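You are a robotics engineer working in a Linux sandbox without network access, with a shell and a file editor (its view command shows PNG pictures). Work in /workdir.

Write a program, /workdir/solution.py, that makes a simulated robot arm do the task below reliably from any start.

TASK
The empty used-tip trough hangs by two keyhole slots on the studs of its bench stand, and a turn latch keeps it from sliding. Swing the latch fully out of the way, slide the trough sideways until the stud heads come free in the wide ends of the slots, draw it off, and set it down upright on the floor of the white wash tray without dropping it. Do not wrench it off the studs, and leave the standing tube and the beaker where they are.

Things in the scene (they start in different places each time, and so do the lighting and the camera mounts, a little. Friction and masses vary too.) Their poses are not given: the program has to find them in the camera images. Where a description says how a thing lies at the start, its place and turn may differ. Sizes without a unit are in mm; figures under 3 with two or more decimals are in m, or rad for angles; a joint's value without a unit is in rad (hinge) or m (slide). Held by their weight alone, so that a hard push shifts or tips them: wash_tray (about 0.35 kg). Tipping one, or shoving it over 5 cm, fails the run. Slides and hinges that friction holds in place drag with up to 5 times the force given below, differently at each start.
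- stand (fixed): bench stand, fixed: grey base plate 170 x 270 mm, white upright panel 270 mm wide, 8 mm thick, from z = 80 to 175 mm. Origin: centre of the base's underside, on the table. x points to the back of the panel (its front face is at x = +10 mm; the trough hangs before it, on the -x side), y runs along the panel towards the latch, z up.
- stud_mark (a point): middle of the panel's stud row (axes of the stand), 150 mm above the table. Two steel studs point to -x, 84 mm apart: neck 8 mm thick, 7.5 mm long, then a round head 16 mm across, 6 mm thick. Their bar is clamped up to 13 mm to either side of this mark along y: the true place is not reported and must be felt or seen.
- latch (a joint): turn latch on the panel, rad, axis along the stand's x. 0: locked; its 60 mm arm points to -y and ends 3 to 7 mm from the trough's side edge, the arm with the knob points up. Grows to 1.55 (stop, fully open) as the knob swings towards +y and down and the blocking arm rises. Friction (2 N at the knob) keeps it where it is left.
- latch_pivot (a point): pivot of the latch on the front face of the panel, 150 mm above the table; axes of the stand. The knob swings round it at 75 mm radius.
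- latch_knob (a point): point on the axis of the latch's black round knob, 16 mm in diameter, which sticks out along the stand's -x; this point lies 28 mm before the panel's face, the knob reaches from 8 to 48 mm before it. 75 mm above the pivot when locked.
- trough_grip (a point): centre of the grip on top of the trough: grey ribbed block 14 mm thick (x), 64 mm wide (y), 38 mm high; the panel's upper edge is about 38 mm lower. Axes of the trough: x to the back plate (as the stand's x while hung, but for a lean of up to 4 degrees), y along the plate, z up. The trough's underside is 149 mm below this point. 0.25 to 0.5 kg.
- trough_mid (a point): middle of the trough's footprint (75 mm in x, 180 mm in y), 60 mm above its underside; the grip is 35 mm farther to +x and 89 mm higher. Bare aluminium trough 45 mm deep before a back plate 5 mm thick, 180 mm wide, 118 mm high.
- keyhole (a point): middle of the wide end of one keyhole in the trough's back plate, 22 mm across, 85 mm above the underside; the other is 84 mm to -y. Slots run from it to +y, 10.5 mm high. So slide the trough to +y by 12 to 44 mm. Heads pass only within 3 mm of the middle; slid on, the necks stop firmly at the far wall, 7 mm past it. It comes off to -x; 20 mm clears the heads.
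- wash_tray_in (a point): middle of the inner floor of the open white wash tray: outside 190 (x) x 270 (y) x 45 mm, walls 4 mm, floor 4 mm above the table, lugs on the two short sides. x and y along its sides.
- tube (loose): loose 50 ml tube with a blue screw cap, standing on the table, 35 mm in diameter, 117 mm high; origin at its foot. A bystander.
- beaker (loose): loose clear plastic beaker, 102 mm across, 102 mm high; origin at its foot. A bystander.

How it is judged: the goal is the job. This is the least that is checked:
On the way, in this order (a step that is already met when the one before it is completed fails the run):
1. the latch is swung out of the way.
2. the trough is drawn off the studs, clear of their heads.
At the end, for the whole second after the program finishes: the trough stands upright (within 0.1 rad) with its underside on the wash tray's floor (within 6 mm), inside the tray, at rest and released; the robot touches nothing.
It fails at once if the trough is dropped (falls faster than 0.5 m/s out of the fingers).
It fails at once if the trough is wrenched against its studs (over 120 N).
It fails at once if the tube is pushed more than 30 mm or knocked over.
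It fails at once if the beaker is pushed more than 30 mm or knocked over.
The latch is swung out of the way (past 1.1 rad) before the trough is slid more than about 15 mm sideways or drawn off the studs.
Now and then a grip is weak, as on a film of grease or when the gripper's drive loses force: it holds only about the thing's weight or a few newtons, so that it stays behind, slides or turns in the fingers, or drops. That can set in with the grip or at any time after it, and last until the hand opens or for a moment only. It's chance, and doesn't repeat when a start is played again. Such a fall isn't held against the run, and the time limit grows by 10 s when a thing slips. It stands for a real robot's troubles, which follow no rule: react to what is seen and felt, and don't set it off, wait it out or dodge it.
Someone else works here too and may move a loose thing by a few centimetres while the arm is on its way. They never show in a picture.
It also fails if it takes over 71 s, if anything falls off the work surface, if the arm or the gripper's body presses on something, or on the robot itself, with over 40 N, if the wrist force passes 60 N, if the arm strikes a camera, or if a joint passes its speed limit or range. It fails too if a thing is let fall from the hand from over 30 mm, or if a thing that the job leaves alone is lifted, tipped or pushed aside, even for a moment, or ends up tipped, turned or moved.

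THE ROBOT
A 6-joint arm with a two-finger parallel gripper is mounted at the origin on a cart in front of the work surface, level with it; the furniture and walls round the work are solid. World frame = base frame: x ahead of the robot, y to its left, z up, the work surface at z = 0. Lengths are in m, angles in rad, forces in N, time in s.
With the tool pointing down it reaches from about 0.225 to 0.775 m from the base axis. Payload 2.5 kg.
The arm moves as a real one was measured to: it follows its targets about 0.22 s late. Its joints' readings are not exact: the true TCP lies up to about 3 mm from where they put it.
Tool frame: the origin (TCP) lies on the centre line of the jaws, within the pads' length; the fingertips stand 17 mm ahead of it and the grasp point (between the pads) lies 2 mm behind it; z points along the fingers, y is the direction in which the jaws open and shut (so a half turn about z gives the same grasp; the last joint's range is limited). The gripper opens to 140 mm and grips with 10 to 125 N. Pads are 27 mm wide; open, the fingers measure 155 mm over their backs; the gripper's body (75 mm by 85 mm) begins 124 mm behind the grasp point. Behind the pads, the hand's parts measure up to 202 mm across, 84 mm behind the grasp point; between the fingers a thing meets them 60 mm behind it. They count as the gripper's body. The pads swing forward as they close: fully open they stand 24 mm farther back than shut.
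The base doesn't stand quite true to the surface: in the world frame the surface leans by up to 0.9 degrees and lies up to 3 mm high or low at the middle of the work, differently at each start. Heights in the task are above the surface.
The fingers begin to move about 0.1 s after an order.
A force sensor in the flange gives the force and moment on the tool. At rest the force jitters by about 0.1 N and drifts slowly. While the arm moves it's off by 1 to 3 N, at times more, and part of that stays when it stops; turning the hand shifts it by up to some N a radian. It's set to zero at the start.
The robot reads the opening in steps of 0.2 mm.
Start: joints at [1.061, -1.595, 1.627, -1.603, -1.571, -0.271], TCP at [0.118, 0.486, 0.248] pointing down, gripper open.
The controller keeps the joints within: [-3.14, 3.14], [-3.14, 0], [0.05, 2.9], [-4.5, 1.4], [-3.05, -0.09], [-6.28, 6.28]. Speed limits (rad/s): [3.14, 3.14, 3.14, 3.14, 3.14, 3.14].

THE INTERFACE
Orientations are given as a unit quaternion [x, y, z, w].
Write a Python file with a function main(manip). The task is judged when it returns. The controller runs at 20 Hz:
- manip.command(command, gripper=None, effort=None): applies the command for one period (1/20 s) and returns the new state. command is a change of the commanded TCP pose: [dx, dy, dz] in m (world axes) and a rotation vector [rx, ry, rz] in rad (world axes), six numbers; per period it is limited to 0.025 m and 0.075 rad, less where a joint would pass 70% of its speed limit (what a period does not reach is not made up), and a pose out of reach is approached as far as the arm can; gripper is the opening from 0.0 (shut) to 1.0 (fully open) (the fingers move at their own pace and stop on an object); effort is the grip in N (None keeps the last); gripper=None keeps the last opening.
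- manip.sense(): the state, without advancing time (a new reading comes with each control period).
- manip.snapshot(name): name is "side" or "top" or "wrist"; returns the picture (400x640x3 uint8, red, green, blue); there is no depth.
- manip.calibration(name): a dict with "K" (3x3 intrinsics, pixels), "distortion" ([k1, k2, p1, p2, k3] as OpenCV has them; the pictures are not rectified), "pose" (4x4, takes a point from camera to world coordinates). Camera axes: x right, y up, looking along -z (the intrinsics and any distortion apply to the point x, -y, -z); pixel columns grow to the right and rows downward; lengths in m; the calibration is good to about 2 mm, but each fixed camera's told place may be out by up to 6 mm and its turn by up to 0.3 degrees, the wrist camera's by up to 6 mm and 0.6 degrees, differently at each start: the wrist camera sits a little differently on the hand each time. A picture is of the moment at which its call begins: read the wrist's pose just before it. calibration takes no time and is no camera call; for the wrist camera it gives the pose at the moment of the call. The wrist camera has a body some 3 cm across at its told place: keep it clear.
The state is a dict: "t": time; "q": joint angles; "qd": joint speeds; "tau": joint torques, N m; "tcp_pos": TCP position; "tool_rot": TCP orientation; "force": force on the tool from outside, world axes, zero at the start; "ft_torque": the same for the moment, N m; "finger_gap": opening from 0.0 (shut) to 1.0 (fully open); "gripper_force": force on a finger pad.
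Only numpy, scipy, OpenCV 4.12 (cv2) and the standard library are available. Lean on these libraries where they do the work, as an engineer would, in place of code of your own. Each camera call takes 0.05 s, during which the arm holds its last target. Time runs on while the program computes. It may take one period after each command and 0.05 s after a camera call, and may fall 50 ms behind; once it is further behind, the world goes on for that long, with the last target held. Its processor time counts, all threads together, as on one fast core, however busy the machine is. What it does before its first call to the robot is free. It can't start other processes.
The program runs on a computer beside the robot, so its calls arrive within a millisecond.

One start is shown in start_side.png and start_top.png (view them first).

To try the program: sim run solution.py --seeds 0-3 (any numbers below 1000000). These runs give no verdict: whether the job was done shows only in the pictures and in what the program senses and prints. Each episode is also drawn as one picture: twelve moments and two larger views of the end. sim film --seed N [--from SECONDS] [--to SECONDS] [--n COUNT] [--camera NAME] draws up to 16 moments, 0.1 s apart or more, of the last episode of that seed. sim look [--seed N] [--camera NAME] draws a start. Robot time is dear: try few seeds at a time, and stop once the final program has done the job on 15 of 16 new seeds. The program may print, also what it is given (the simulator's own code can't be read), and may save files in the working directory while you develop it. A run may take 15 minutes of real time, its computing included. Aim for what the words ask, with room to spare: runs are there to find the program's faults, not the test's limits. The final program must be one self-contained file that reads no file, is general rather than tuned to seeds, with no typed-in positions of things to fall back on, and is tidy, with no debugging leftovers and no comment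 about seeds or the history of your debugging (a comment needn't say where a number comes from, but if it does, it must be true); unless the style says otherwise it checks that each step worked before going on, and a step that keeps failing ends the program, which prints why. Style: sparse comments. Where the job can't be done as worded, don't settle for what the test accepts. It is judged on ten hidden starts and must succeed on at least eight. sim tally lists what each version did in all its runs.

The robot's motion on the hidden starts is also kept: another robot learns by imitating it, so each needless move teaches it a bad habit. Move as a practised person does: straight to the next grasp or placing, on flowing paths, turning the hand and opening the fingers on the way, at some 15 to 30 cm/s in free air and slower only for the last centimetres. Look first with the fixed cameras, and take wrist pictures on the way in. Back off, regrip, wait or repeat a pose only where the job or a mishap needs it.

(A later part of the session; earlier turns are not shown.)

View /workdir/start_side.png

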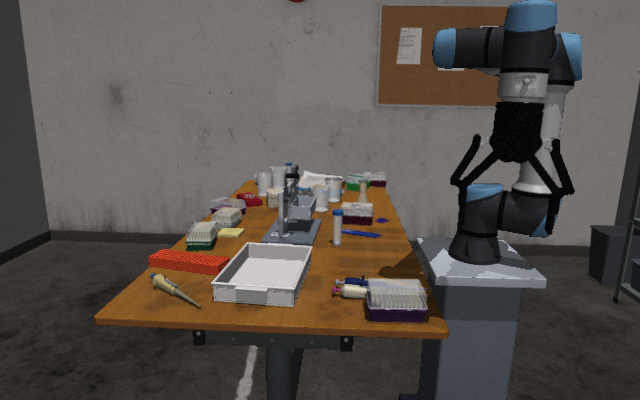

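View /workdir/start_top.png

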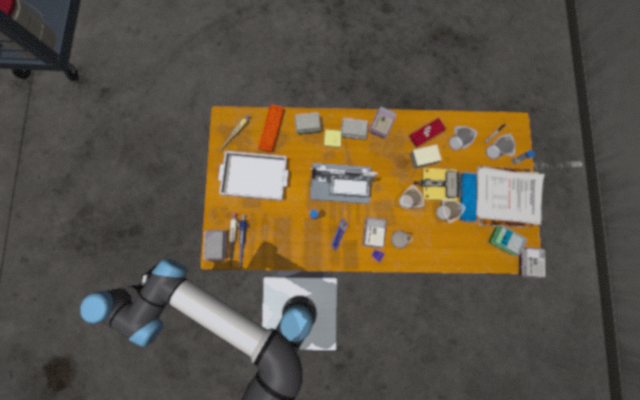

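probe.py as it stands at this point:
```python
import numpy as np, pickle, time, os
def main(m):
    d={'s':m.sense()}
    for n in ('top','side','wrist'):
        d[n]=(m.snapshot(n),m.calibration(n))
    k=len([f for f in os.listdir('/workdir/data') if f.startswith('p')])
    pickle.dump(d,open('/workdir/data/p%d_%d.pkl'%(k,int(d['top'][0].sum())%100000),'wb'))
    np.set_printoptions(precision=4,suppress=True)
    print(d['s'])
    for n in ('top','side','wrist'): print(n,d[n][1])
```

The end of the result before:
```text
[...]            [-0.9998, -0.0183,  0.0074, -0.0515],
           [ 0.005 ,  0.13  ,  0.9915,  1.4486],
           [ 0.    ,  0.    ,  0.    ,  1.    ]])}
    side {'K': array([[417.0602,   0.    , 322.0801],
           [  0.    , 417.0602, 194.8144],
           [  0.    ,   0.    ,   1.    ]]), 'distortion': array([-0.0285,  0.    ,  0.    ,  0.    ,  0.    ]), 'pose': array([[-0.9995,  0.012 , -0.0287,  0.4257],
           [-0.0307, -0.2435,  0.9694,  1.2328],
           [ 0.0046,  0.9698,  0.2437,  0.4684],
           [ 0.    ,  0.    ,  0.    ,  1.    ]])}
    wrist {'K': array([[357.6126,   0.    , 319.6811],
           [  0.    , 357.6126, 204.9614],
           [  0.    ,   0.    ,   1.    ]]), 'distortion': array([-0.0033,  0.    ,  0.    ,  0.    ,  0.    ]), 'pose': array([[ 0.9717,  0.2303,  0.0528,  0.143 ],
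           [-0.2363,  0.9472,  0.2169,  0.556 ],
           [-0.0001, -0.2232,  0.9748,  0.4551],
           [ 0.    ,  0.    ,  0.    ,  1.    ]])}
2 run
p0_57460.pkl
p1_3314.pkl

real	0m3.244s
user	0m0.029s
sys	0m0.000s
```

```bash
cd /workdir; sed -i '/print/d' probe.py; sim run probe.py --seeds 2-15 >/dev/null; ls data; cat > v1.py <<'E'
import pickle,glob,cv2,numpy as np
fs=sorted(glob.glob('data/p*'),key=lambda f:int(f[6:].split('_')[0]))
ims=[]
for f in fs:
    d=pickle.load(open(f,'rb')); ims.append(cv2.resize(d['top'][0][90:290,180:460,::-1],None,fx=2,fy=2,interpolation=cv2.INTER_CUBIC))
for k in range(2):
    a=ims[k*8:k*8+8]+[ims[0]*0]
    cv2.imwrite(f'pics/m{k}.png',np.vstack([np.hstack(a[i*3:i*3+3]) for i in range(3)]))
E
python3 v1.py
```

View /workdir/pics/m0.png

View /workdir/pics/m1.png

```text
p0_57460.pkl
p10_52967.pkl
p11_34526.pkl
p12_7881.pkl
p13_72514.pkl
p14_79287.pkl
p15_93381.pkl
p1_3314.pkl
p2_52419.pkl
p3_46379.pkl
p4_47816.pkl
p5_51449.pkl
p6_93693.pkl
p7_35679.pkl
p8_45383.pkl
p9_92745.pkl
```

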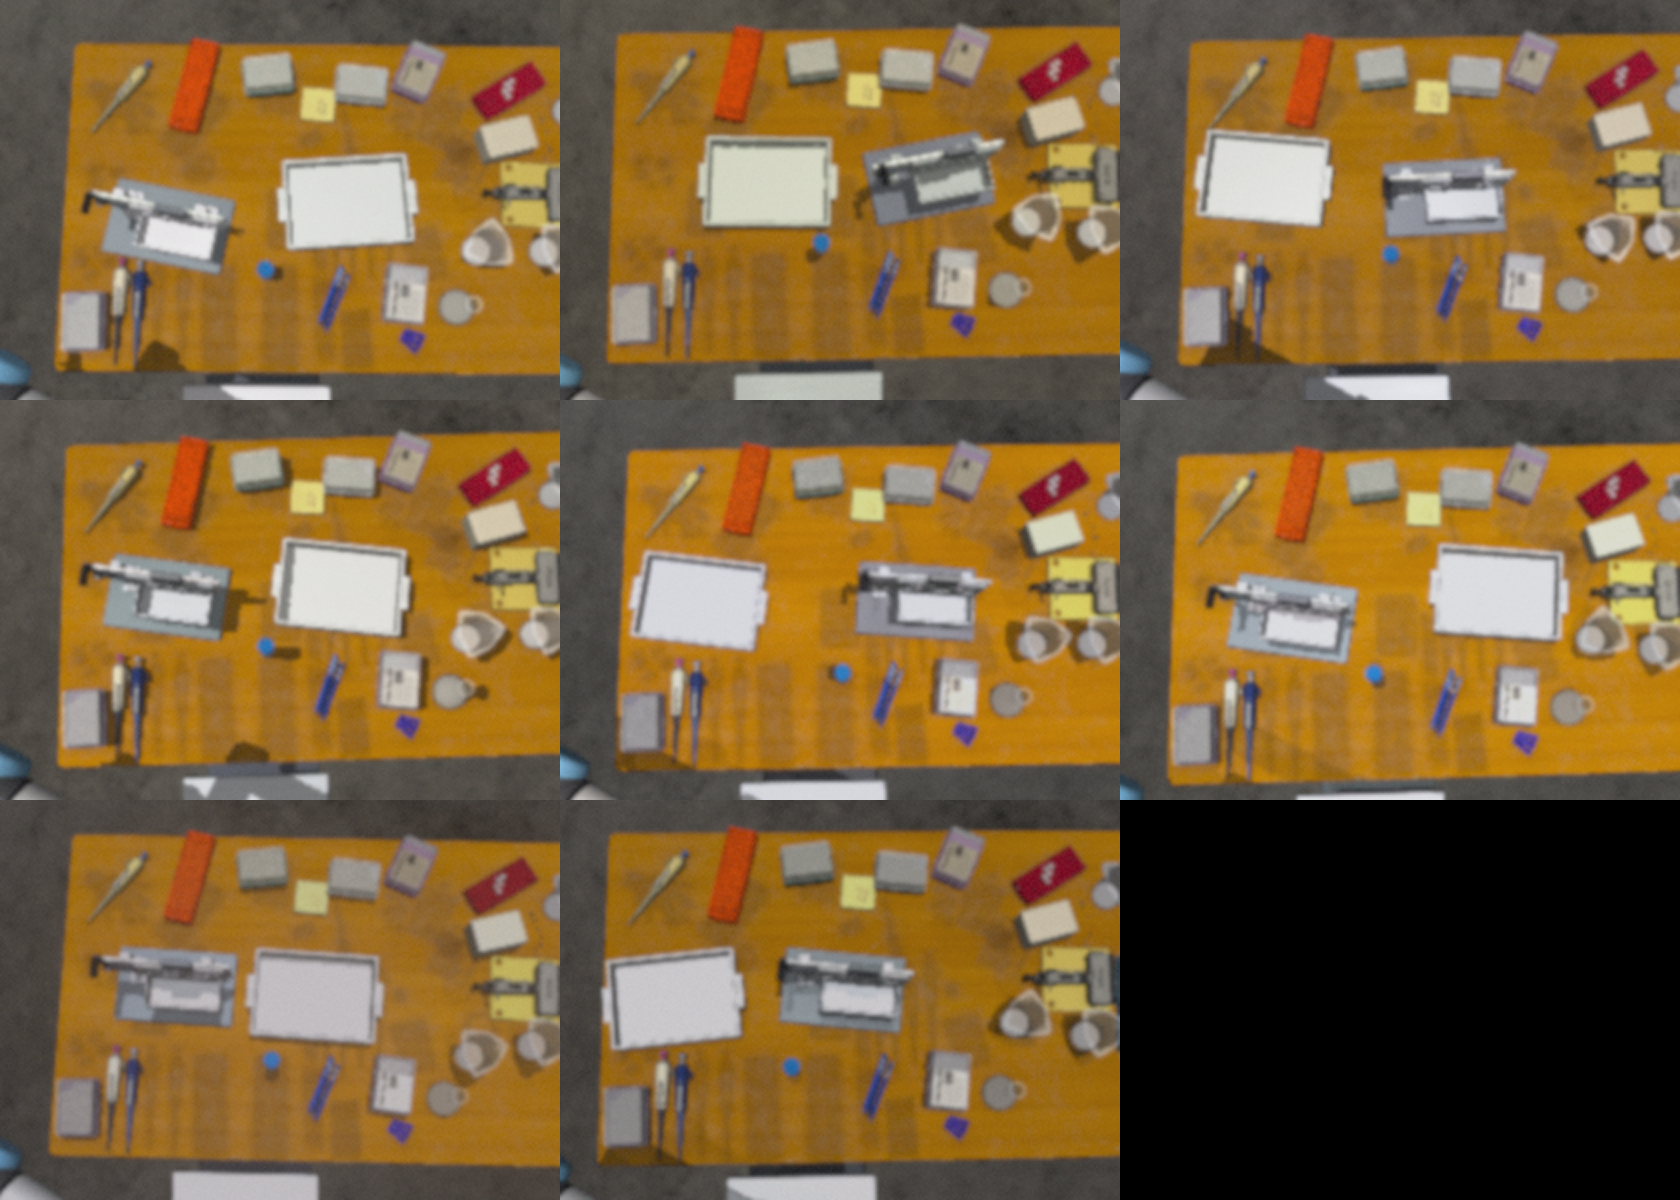

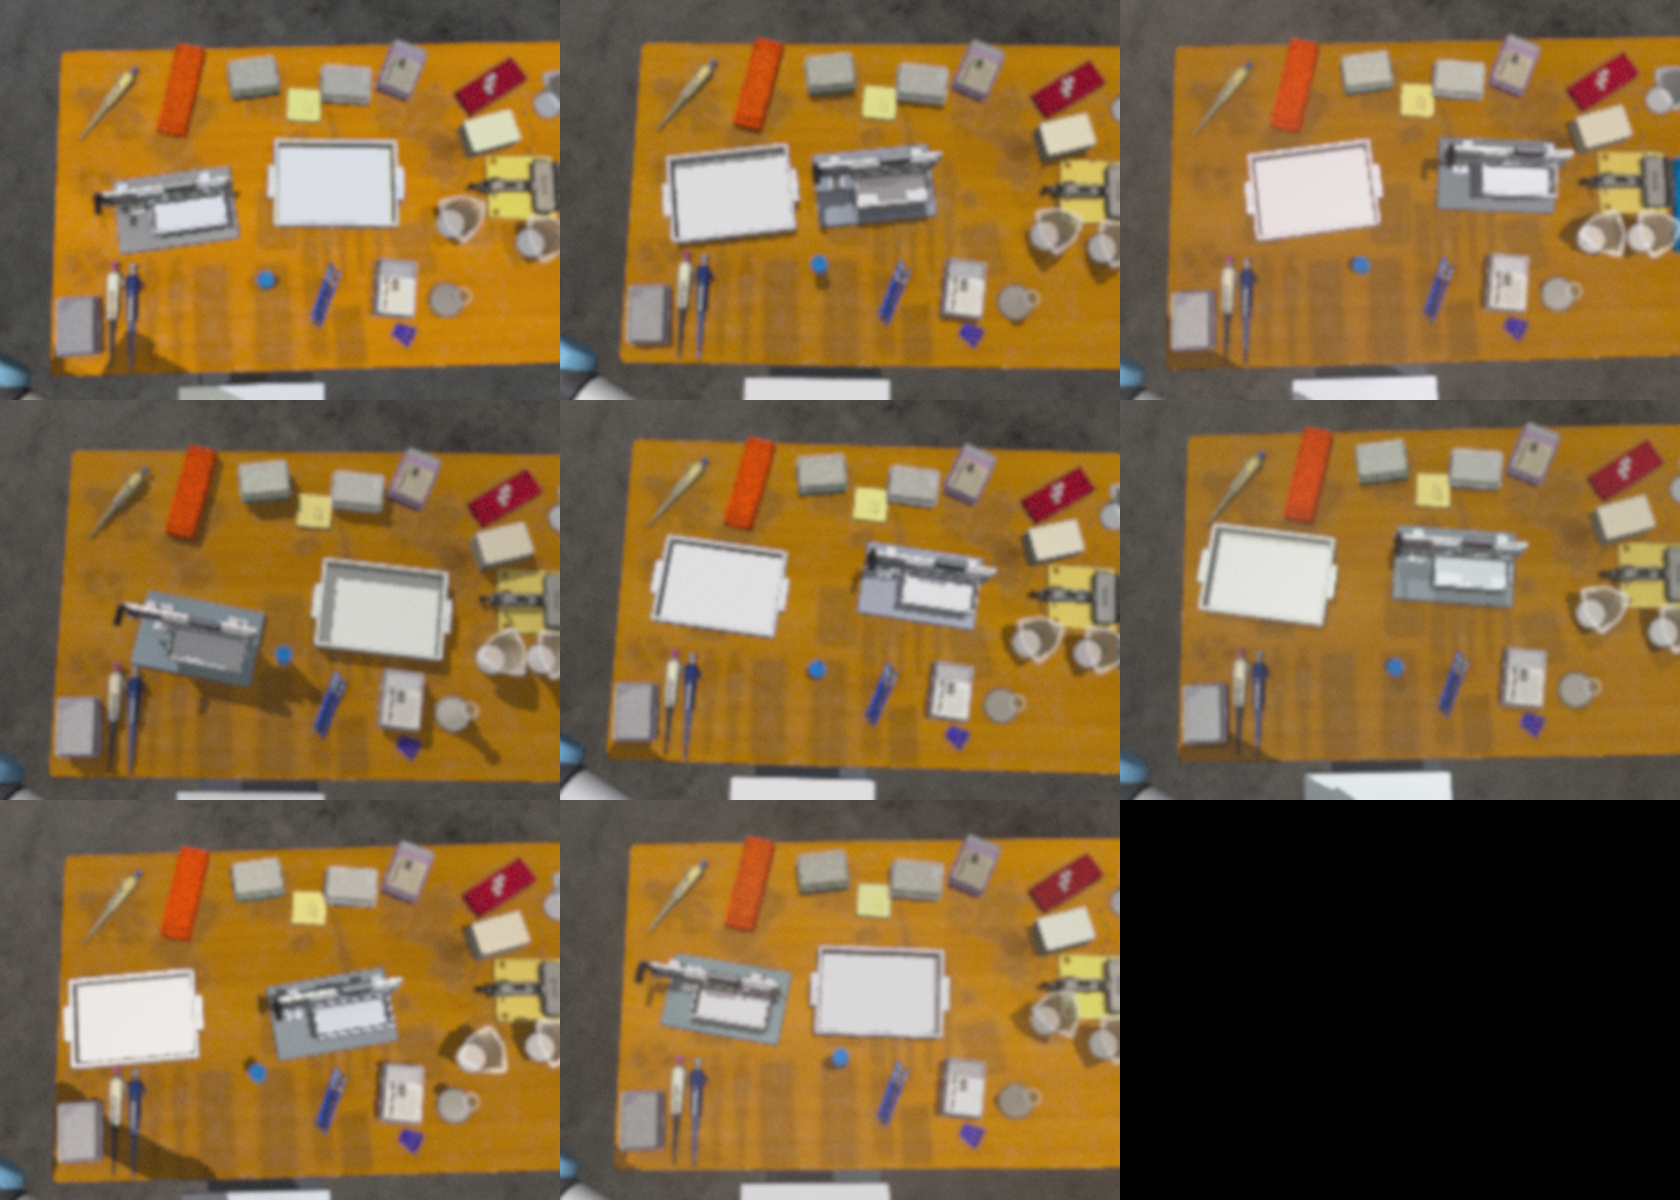

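```bash
cd /workdir; cat > vis0.py <<'E'
import cv2, numpy as np
from scipy.spatial.transform import Rotation as Rot
def project(cal,P):
    T=cal['pose']; c=(np.asarray(P)-T[:3,3])@T[:3,:3]
    x=c[...,0]/-c[...,2]; y=c[...,1]/c[...,2]
    k1,k2,p1,p2,k3=cal['distortion']; r=x*x+y*y; f=1+r*(k1+r*(k2+r*k3)); K=cal['K']
    return np.stack([K[0,0]*(x*f+2*p1*x*y+p2*(r+2*x*x))+K[0,2],K[1,1]*(y*f+p1*(r+2*y*y)+2*p2*x*y)+K[1,2]],-1)
def survey(img,cal):
    px=0.005
    xs=np.arange(0.15,0.9,px); ys=np.arange(-0.7,0.7,px)
    X,Y=np.meshgrid(xs,ys,indexing='ij')
    uv=project(cal,np.stack([X,Y,0*X+0.02],-1)).astype(np.float32)
    plan=cv2.remap(img,uv[...,0],uv[...,1],cv2.INTER_LINEAR)
    hsv=cv2.cvtColor(plan,cv2.COLOR_RGB2HSV).astype(np.float32)
    pale=np.clip((170-hsv[...,1])/80,0,1)
    best=np.full(X.shape,-9.,np.float32); yaw=np.zeros(X.shape)
    g=np.arange(-40,41)*px; A,B=np.meshgrid(g,g,indexing='ij')
    for a in np.radians(np.arange(-30,31,3)):
        u=A*np.cos(a)+B*np.sin(a); v=-A*np.sin(a)+B*np.cos(a)
        d=np.maximum(abs(u)-0.09,abs(v)-0.14)
        i=np.clip(0.5-d/px,0,1); o=np.clip(0.5-(d-0.025)/px,0,1)-i
        s=cv2.filter2D(pale,-1,(i/i.sum()-o/o.sum()).astype(np.float32))
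        yaw[s>best]=a; best=np.maximum(best,s)
    out=[]
    for k in range(3):
        i=np.unravel_index(best.argmax(),X.shape)
        dd=np.hypot(X-X[i],Y-Y[i])
        V=hsv[...,2][dd<0.07]
        out.append((X[i],Y[i],yaw[i],best[i],V.mean(),V.std()))
        best[dd<0.2]=-9
    return out
if __name__=='__main__':
    import pickle,glob,time
    np.set_printoptions(precision=3,suppress=True,linewidth=200)
    for f in sorted(glob.glob('data/p*'),key=lambda f:int(f[6:].split('_')[0])):
        d=pickle.load(open(f,'rb')); t=time.time(); o=survey(*d['top']); print(f[5:8],round(time.time()-t,3),*np.array(o))
E
python3 vis0.py
```

```text
p0_ 0.05 [  0.505   0.2    -0.209   0.877 183.719  43.289] [  0.885  -0.305   0.262   0.521 161.852  16.377] [  0.58   -0.205   0.052   0.518 220.903   7.002]
p1_ 0.048 [  0.57   -0.27    0.157   0.896 132.054  42.018] [  0.59    0.095  -0.052   0.532 210.461  17.761] [  0.88   -0.285   0.367   0.467 164.296  15.723]
p2_ 0.047 [  0.545  -0.165   0.052   0.896 176.205  46.277] [  0.885  -0.305   0.314   0.511 162.312  14.643] [  0.58    0.24   -0.105   0.511 225.345   1.391]
p3_ 0.048 [  0.565   0.195  -0.157   0.909 161.721  48.306] [  0.885  -0.305   0.262   0.53  160.237  22.128] [  0.59   -0.215  -0.157   0.506 223.177   8.668]
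p4_ 0.047 [  0.55   -0.245  -0.105   0.903 162.893  51.414] [  0.545   0.255  -0.157   0.524 221.434   0.614] [  0.885  -0.305   0.367   0.454 163.03   20.218]
p5_ 0.048 [  0.535   0.165  -0.157   0.909 177.501  40.472] [  0.56   -0.295  -0.105   0.535 223.987   0.676] [  0.88   -0.295   0.419   0.437 172.586  18.626]
p6_ 0.046 [  0.565   0.17   -0.052   0.875 139.949  33.509] [  0.57   -0.145  -0.052   0.507 192.064   8.422] [  0.885  -0.31    0.262   0.483 143.812  16.912]
p7_ 0.045 [  0.56   -0.095  -0.105   0.925 147.256  46.443] [  0.885  -0.305   0.262   0.511 139.565  15.676] [  0.57    0.26    0.105   0.491 200.821  10.7  ]
p8_ 0.044 [  0.545   0.16    0.105   0.883 170.946  50.862] [  0.58   -0.2    -0.052   0.536 228.897   0.52 ] [  0.885  -0.305   0.314   0.48  168.306  20.085]
p9_ 0.049 [  0.59   -0.125   0.105   0.909 133.708  35.977] [  0.59    0.21    0.105   0.536 214.818  21.303] [  0.885  -0.305   0.262   0.514 160.497  20.137]
p10 0.049 [  0.6    -0.31   -0.052   0.885 171.448  51.03 ] [  0.595   0.12    0.105   0.499 231.2     7.209] [  0.88   -0.295   0.367   0.484 173.211  16.899]
p11 0.05 [  0.475   0.12   -0.209   0.87  127.074  19.918] [  0.565  -0.3    -0.105   0.513 199.44   27.622] [  0.88   -0.295   0.419   0.462 160.83   15.55 ]
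p12 0.047 [  0.595  -0.25   -0.157   0.896 164.575  46.552] [  0.6     0.21   -0.105   0.525 221.708  10.11 ] [  0.885  -0.3     0.262   0.502 162.304  17.22 ]
p13 0.049 [  0.61   -0.18   -0.105   0.915 167.8    45.863] [  0.885  -0.3     0.262   0.509 159.005  16.205] [  0.58    0.235  -0.157   0.481 228.546   1.068]
p14 0.047 [  0.53   -0.175   0.157   0.902 172.452  41.084] [  0.55    0.27    0.052   0.519 235.392   4.884] [  0.88   -0.29    0.314   0.506 172.86   17.918]
p15 0.047 [  0.555   0.205  -0.157   0.901 166.171  42.385] [  0.585  -0.14   -0.052   0.522 215.718   7.883] [  0.885  -0.3     0.314   0.462 167.07   19.429]
```

```bash
cd /workdir; (sed '/^if __name__/,$d' vis0.py; cat <<'E'
import pickle,os
def down(yaw,tilt=0): return Rot.from_euler('z',yaw)*Rot.from_euler('y',tilt)*Rot.from_euler('x',np.pi)
def main(m):
    s=m.sense(); P=[s['tcp_pos'].copy(),Rot.from_quat(s['tool_rot'])]
    top=(m.snapshot('top'),m.calibration('top'))
    x,y,a=survey(*top)[0][:3]; Rs=Rot.from_euler('z',a); o=np.array([x,y,0])
    shots=[];log=[]
    def go(p,R,g=None,T=2):
        p0,R0=P; w=(R*R0.inv()).as_rotvec(); n=int(T*20); pr=0
        for i in range(1,n+1):
            u=i/n; u=u*u*(3-2*u); s=m.command(np.r_[(p-p0)*(u-pr),w*(u-pr)],g); pr=u
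            log.append((s,p0+(p-p0)*u))
        for i in range(12): log.append((m.command(np.zeros(6)),p))
        P[:]=p,R
        s=m.sense(); c=m.calibration('wrist'); shots.append((m.snapshot('wrist'),c,s))
    W=lambda *v:o+Rs.apply(v)
    go(W(-0.12,0.08,0.32),down(a+np.pi/2),1)
    go(W(-0.14,0.0,0.26),down(a+np.pi,0.3),1)
    go(W(-0.06,0.05,0.30),down(a+np.pi),0.5,1)
    go(W(-0.02,0.10,0.29),down(a+np.pi),0.3,1)
    go(W(0.0,-0.03,0.31),down(a+np.pi/2),0.3)
    go(W(0.0,-0.03,0.29),down(a+np.pi/2),0.0,1)
    k=len([f for f in os.listdir('/workdir/data') if f.startswith('e')])
    pickle.dump(dict(top=top,shots=shots,log=log,stand=(x,y,a)),open('/workdir/data/e%d.pkl'%k,'wb'))
E
) > explore.py; sim run explore.py --seeds 2; python3 -c "
import pickle,cv2,numpy as np
d=pickle.load(open('data/e0.pkl','rb'))
a=[s[0][...,::-1] for s in d['shots']]
cv2.imwrite('pics/m0.png',cv2.resize(np.vstack([np.hstack(a[i*2:i*2+2]) for i in range(3)]),None,fx=1.5,fy=1.5,interpolation=cv2.INTER_CUBIC))"
```

View /workdir/pics/m0.png

```text
seed 2: ran (14.25 s)
  peaks (forces smoothed over 0.04 s; joint_speed as a share of its limit): {'wrist_N': 0.8, 'joint_speed': 0.38}
seed 2 drawn, picture: /workdir/pics/film_17_2.png
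1 run
```

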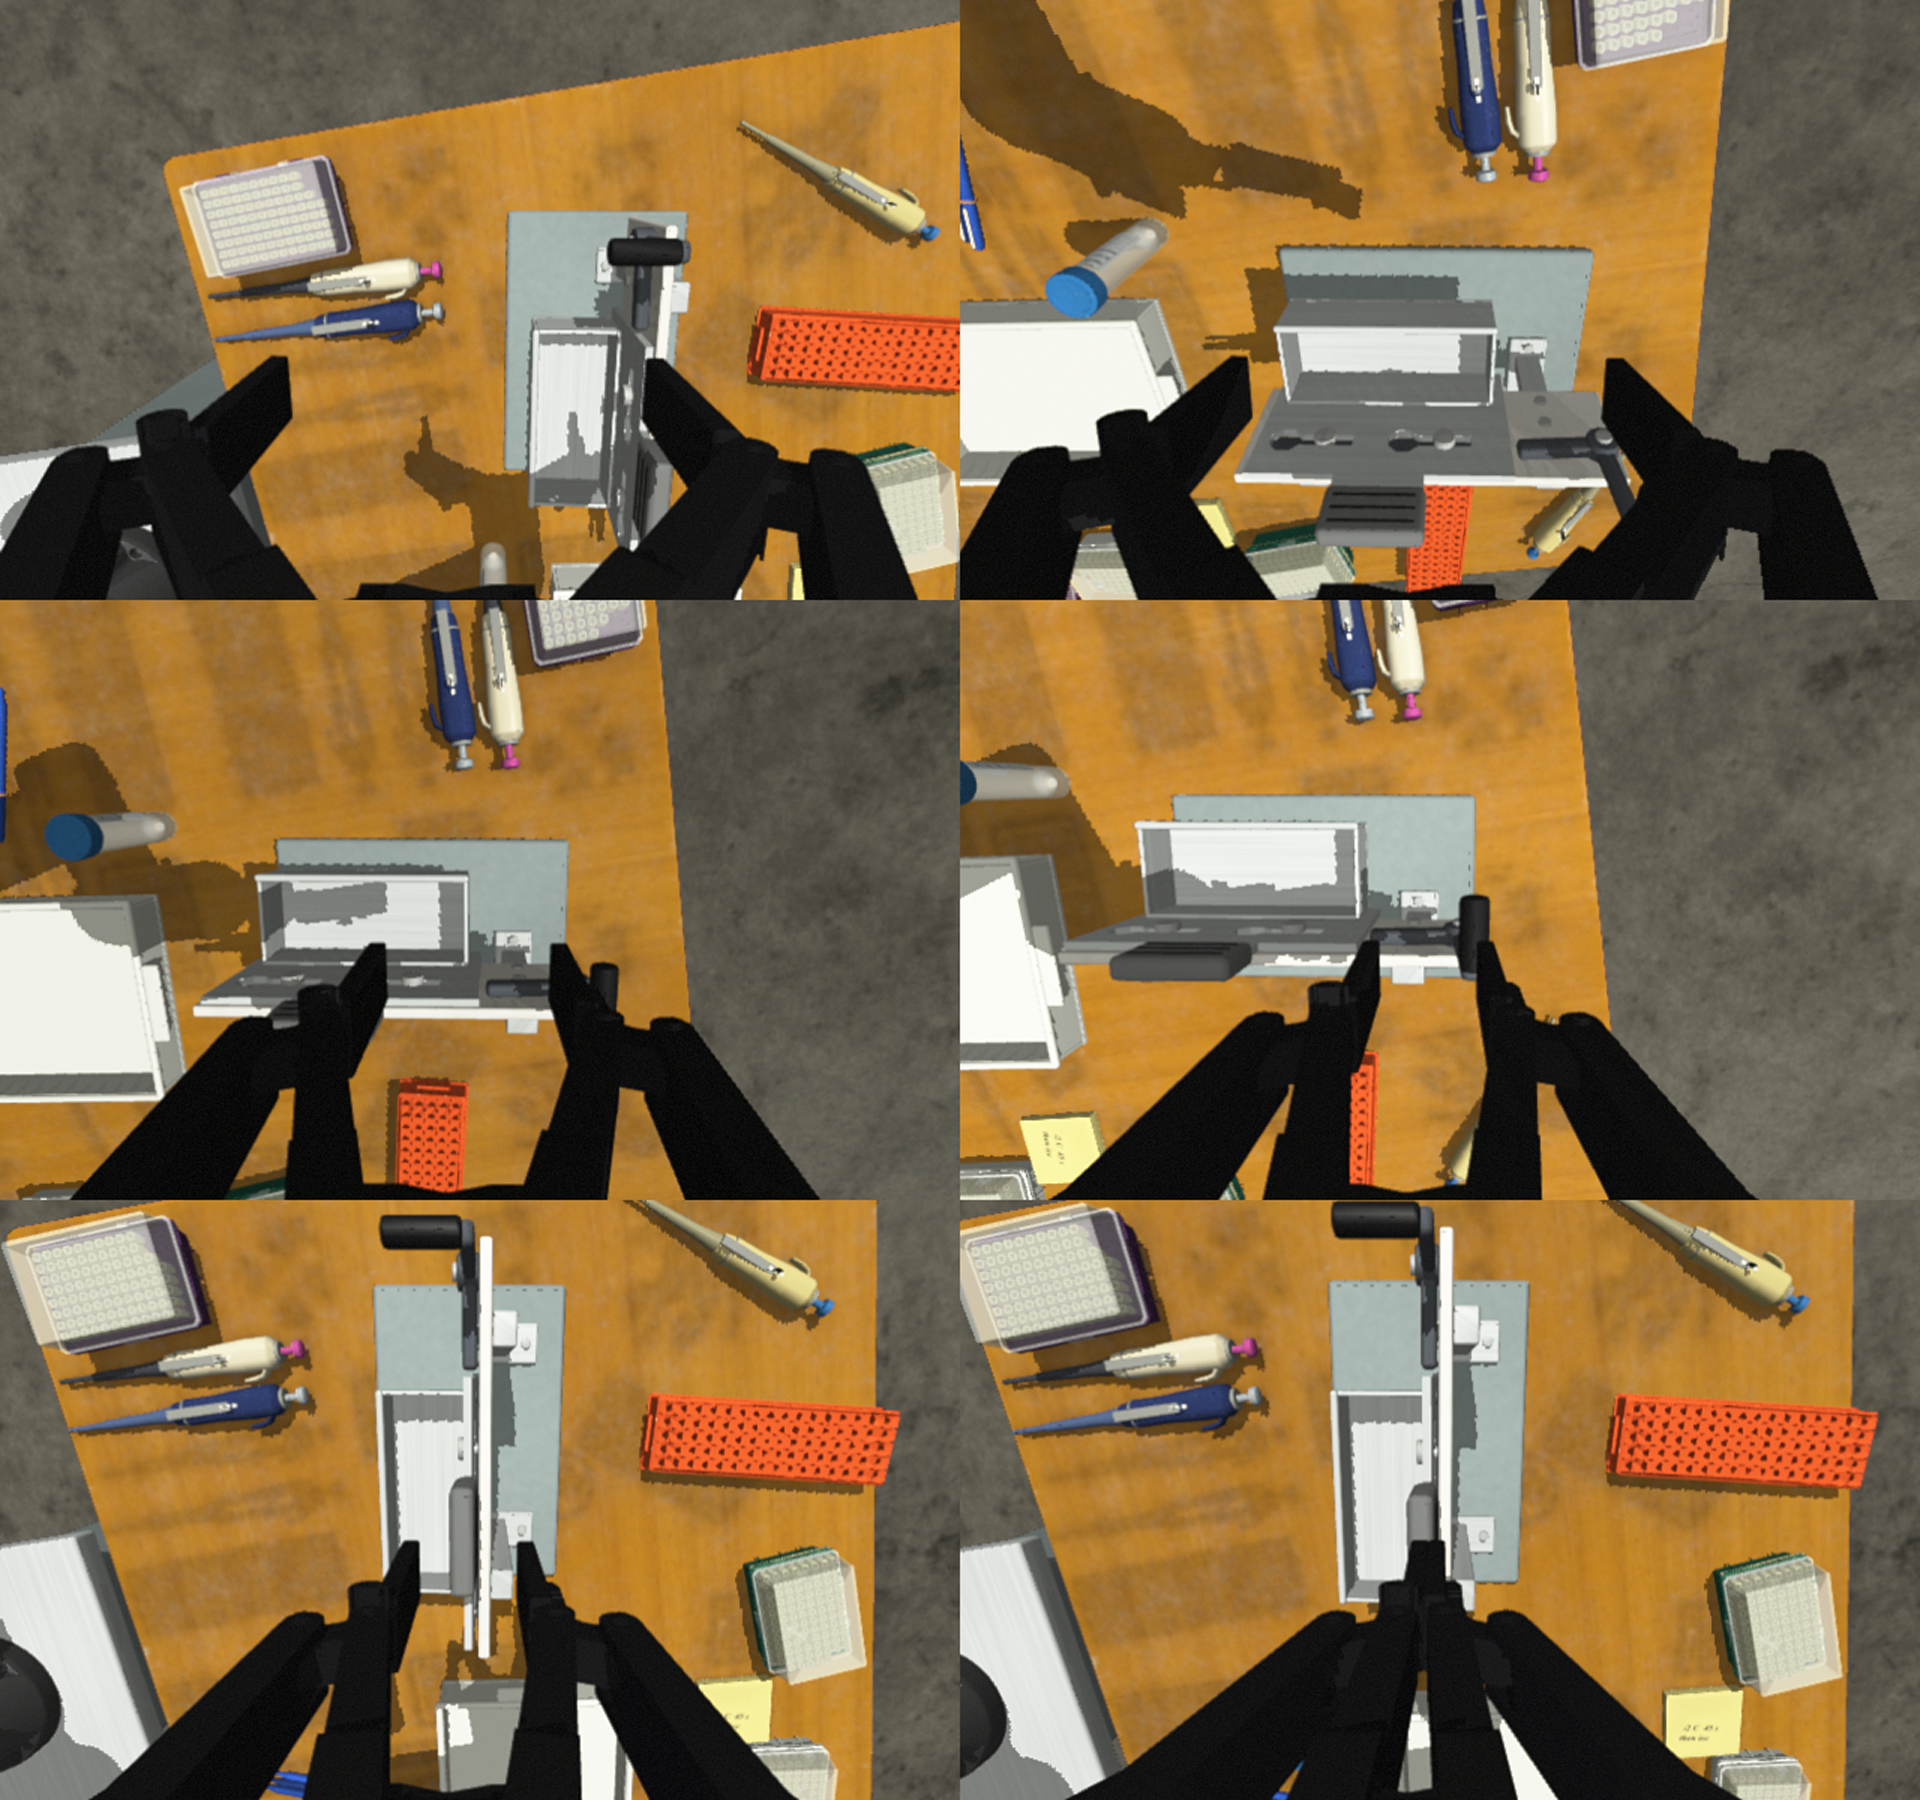

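```bash
cd /workdir; python3 -c "
import pickle,cv2,numpy as np
d=pickle.load(open('data/e0.pkl','rb'))
a=[s[0][...,::-1] for s in d['shots']]
z=lambda i,k:cv2.resize(i,None,fx=k,fy=k,interpolation=cv2.INTER_CUBIC)
cv2.imwrite('pics/m0.png',z(a[1][150:380,160:480],5))
cv2.imwrite('pics/m1.png',np.hstack([z(a[4][0:320,220:400],4),z(a[0][120:400,300:480],4)[np.r_[0:1120,[0]*160]]]))
np.set_printoptions(precision=4,suppress=True,linewidth=200)
print(d['stand'])
for s,p in d['log'][:56]: print(round(s['t'],2),s['tcp_pos'],p,s['force'])
for s in d['shots']: print(s[2]['finger_gap'],s[2]['force'],s[2]['ft_torque'])
for s,p in d['log'][-34:]: print(round(s['t'],2),s['finger_gap'],s['gripper_force'],s['tcp_pos']-p)
"
```

View /workdir/pics/m0.png

View /workdir/pics/m1.png

```text
(np.float64(0.5650000000000004), np.float64(0.19500000000000084), np.float64(-0.15707963267948966))
0.1 [0.1183 0.4858 0.2482] [0.1189 0.4855 0.2483] [ 0.0611 -0.0692 -0.1816]
0.15 [0.1183 0.4858 0.2482] [0.1207 0.4844 0.2487] [-0.1696  0.0929  0.0258]
0.2 [0.1185 0.4857 0.2482] [0.1237 0.4827 0.2493] [-0.4768 -0.0661 -0.2851]
0.25 [0.1192 0.4853 0.2484] [0.1278 0.4804 0.2502] [ 0.0218 -0.4203  0.023 ]
0.3 [0.1205 0.4845 0.2487] [0.1329 0.4775 0.2513] [-0.654   0.2224 -0.4508]
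0.35 [0.1226 0.4833 0.2491] [0.139  0.4741 0.2526] [-0.8194 -0.1526 -0.4047]
0.4 [0.1256 0.4817 0.2497] [0.1459 0.4702 0.254 ] [-0.8783  0.2246 -0.1828]
0.45 [0.1295 0.4795 0.2505] [0.1537 0.4657 0.2557] [-0.604   0.3428 -0.4829]
0.5 [0.1343 0.4768 0.2516] [0.1622 0.4609 0.2575] [-0.9777 -0.1695 -0.1603]
0.55 [0.1401 0.4737 0.2528] [0.1715 0.4557 0.2594] [-0.6914  0.551   0.2437]
0.6 [0.1467 0.47   0.2542] [0.1814 0.4501 0.2615] [-0.7981  0.3921 -0.6631]
0.65 [0.1541 0.4659 0.2557] [0.1919 0.4441 0.2637] [-1.3231  0.8283 -0.1701]
0.7 [0.1623 0.4614 0.2574] [0.2028 0.4379 0.266 ] [ 0.2015  0.84   -0.0201]
0.75 [0.1713 0.4565 0.2593] [0.2143 0.4314 0.2684] [-0.1036 -0.2561 -0.6421]
0.8 [0.1808 0.4512 0.2613] [0.2261 0.4247 0.2709] [-0.881   0.2802  0.6919]
0.85 [0.191  0.4456 0.2634] [0.2382 0.4179 0.2735] [-0.5744  0.3275  0.011 ]
0.9 [0.2016 0.4396 0.2657] [0.2506 0.4109 0.2761] [-0.4086 -0.4266  0.0181]
0.95 [0.2128 0.4335 0.268 ] [0.2632 0.4037 0.2787] [-0.554   0.5302  0.4623]
1.0 [0.2243 0.427  0.2704] [0.2759 0.3965 0.2814] [-0.5912  0.6845  0.502 ]
1.05 [0.2361 0.4204 0.2729] [0.2886 0.3893 0.2841] [-0.0459 -0.2786  0.0653]
1.1 [0.2482 0.4137 0.2755] [0.3014 0.3821 0.2868] [-0.2788 -0.1919 -0.0257]
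1.15 [0.2606 0.4068 0.2781] [0.3141 0.3749 0.2895] [-0.564  -0.5342  0.937 ]
1.2 [0.273  0.3998 0.2807] [0.3267 0.3678 0.2921] [-1.0929  0.292  -0.3226]
1.25 [0.2856 0.3927 0.2833] [0.3391 0.3607 0.2947] [-0.1887 -0.2012 -0.6057]
1.3 [0.2981 0.3856 0.286 ] [0.3512 0.3539 0.2973] [-0.2543 -0.9748 -0.3069]
1.35 [0.3106 0.3786 0.2887] [0.363  0.3472 0.2998] [-0.945  -0.153  -0.9506]
1.4 [0.323  0.3715 0.2913] [0.3744 0.3407 0.3022] [ 0.5102 -0.7226 -1.139 ]
1.45 [0.3352 0.3646 0.2939] [0.3854 0.3345 0.3045] [-0.0198  0.0807 -0.9407]
1.5 [0.3472 0.3578 0.2964] [0.3959 0.3286 0.3067] [ 0.5037 -0.6478 -0.7835]
1.55 [0.3589 0.3511 0.2989] [0.4058 0.3229 0.3088] [ 0.2403  0.1909 -0.656 ]
1.6 [0.3702 0.3446 0.3013] [0.415  0.3177 0.3107] [ 0.2307  0.7839 -0.2682]
1.65 [0.3811 0.3383 0.3036] [0.4236 0.3129 0.3125] [-0.0649 -0.0079 -0.0251]
1.7 [0.3914 0.3324 0.3058] [0.4313 0.3085 0.3142] [-0.0074 -0.3901 -0.5059]
1.75 [0.4013 0.3267 0.3079] [0.4383 0.3045 0.3156] [ 0.1678 -1.155  -0.5313]
1.8 [0.4105 0.3213 0.3098] [0.4444 0.3011 0.3169] [-0.0678 -0.3266 -0.0634]
1.85 [0.419  0.3164 0.3116] [0.4495 0.2982 0.318 ] [ 0.3446  0.0125 -0.5255]
1.9 [0.4268 0.3118 0.3133] [0.4535 0.2959 0.3188] [-0.1011 -0.0858  1.094 ]
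1.95 [0.4338 0.3078 0.3147] [0.4565 0.2942 0.3195] [-0.5574  0.0443 -0.3365]
2.0 [0.4399 0.3042 0.316 ] [0.4584 0.2931 0.3199] [-0.3166  0.539  -0.2987]
2.05 [0.4451 0.3011 0.317 ] [0.459  0.2928 0.32  ] [ 0.5527 -1.0371  0.0123]
2.1 [0.4492 0.2987 0.3179] [0.459  0.2928 0.32  ] [ 0.3699 -0.3253 -0.2878]
2.15 [0.4524 0.2968 0.3186] [0.459  0.2928 0.32  ] [ 0.0391 -0.5736 -0.078 ]
2.2 [0.4546 0.2954 0.319 ] [0.459  0.2928 0.32  ] [-0.2182 -0.0669  0.0226]
2.25 [0.4561 0.2945 0.3193] [0.459  0.2928 0.32  ] [-0.8079  0.0474  0.1721]
2.3 [0.4571 0.2939 0.3195] [0.459  0.2928 0.32  ] [-0.0794  0.2184  0.1904]
2.35 [0.4578 0.2935 0.3197] [0.459  0.2928 0.32  ] [-0.2225  0.3858  0.1895]
2.4 [0.4582 0.2933 0.3198] [0.459  0.2928 0.32  ] [-0.0798  0.0627  0.3812]
2.45 [0.4585 0.2931 0.3199] [0.459  0.2928 0.32  ] [-0.0471  0.0909  0.0046]
2.5 [0.4587 0.293  0.3199] [0.459  0.2928 0.32  ] [-0.2584  0.093  -0.3306]
2.55 [0.4588 0.2929 0.3199] [0.459  0.2928 0.32  ] [-0.1438  0.1366 -0.4915]
2.6 [0.4589 0.2929 0.32  ] [0.459  0.2928 0.32  ] [-0.1113  0.011  -0.2474]
2.65 [0.4589 0.2928 0.32  ] [0.459  0.2928 0.32  ] [-0.0256  0.2239 -0.3771]
2.75 [0.459  0.2928 0.32  ] [0.4589 0.2926 0.3199] [ 0.0817  0.2536 -0.2328]
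2.8 [0.459  0.2928 0.32  ] [0.4588 0.2922 0.3196] [-0.1733  0.3234 -0.1484]
2.85 [0.459  0.2927 0.3199] [0.4585 0.2916 0.319 ] [-0.231   0.2823 -0.2774]
2.9 [0.4589 0.2926 0.3198] [0.4581 0.2907 0.3183] [-0.3154  0.3891 -0.5162]
0.9997499999999999 [-0.0256  0.2239 -0.3771] [-0.0061  0.0019 -0.0009]
0.9997499999999999 [-1.2831  3.348   0.1977] [0.068  0.5429 0.0405]
0.5004285714285713 [-1.0631  2.8795 -0.4583] [-0.0242 -0.0071  0.0292]
0.30003571428571424 [-1.2604  2.4179 -0.1204] [-0.0218 -0.0066  0.0275]
0.30003571428571424 [ 0.0998  0.1218 -0.3293] [-0.001   0.0067  0.0016]
0.0 [ 0.0869 -0.3112  0.3406] [ 0.0077 -0.0047 -0.0089]
11.2 0.30003571428571424 0.0 [-0.      0.0001 -0.    ]
11.25 0.30003571428571424 0.0 [ 0.  0. -0.]
11.35 0.30003571428571424 0.0 [-0.      0.      0.0001]
11.4 0.30003571428571424 0.0 [0.     0.     0.0005]
11.45 0.22917857142857143 0.0 [0.     0.     0.0012]
11.5 0.14060714285714285 0.0 [ 0.     -0.      0.0019]
11.55 0.05092857142857143 0.0 [0.     0.     0.0026]
11.6 0.002214285714285714 0.0 [0.     0.     0.0034]
11.65 0.0 0.0 [0.     0.     0.0041]
11.7 0.0 0.0 [0.     0.     0.0047]
11.75 0.0 0.0 [0.     0.     0.0052]
11.8 0.0 0.0 [0.     0.     0.0056]
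11.85 0.0 0.0 [ 0.     -0.      0.0059]
11.9 0.0 0.0 [ 0.    -0.     0.006]
11.95 0.0 0.0 [ 0.     -0.      0.0061]
12.0 0.0 0.0 [0.    0.    0.006]
12.05 0.0 0.0 [0.     0.     0.0058]
12.1 0.0 0.0 [ 0.     -0.      0.0055]
12.15 0.0 0.0 [ 0.    -0.     0.005]
12.2 0.0 0.0 [ 0.     -0.      0.0044]
12.25 0.0 0.0 [0.     0.     0.0037]
12.3 0.0 0.0 [ 0.     -0.      0.0028]
12.35 0.0 0.0 [-0.     0.     0.002]
12.4 0.0 0.0 [-0.     -0.      0.0013]
12.45 0.0 0.0 [-0.     -0.      0.0009]
12.5 0.0 0.0 [-0.     -0.      0.0006]
12.55 0.0 0.0 [-0.     -0.      0.0004]
12.6 0.0 0.0 [-0.     -0.      0.0002]
12.65 0.0 0.0 [-0.     -0.      0.0002]
12.7 0.0 0.0 [-0.      0.      0.0001]
12.75 0.0 0.0 [ 0.     -0.      0.0001]
12.8 0.0 0.0 [ 0. -0.  0.]
12.85 0.0 0.0 [ 0. -0.  0.]
12.9 0.0 0.0 [ 0. -0.  0.]
```

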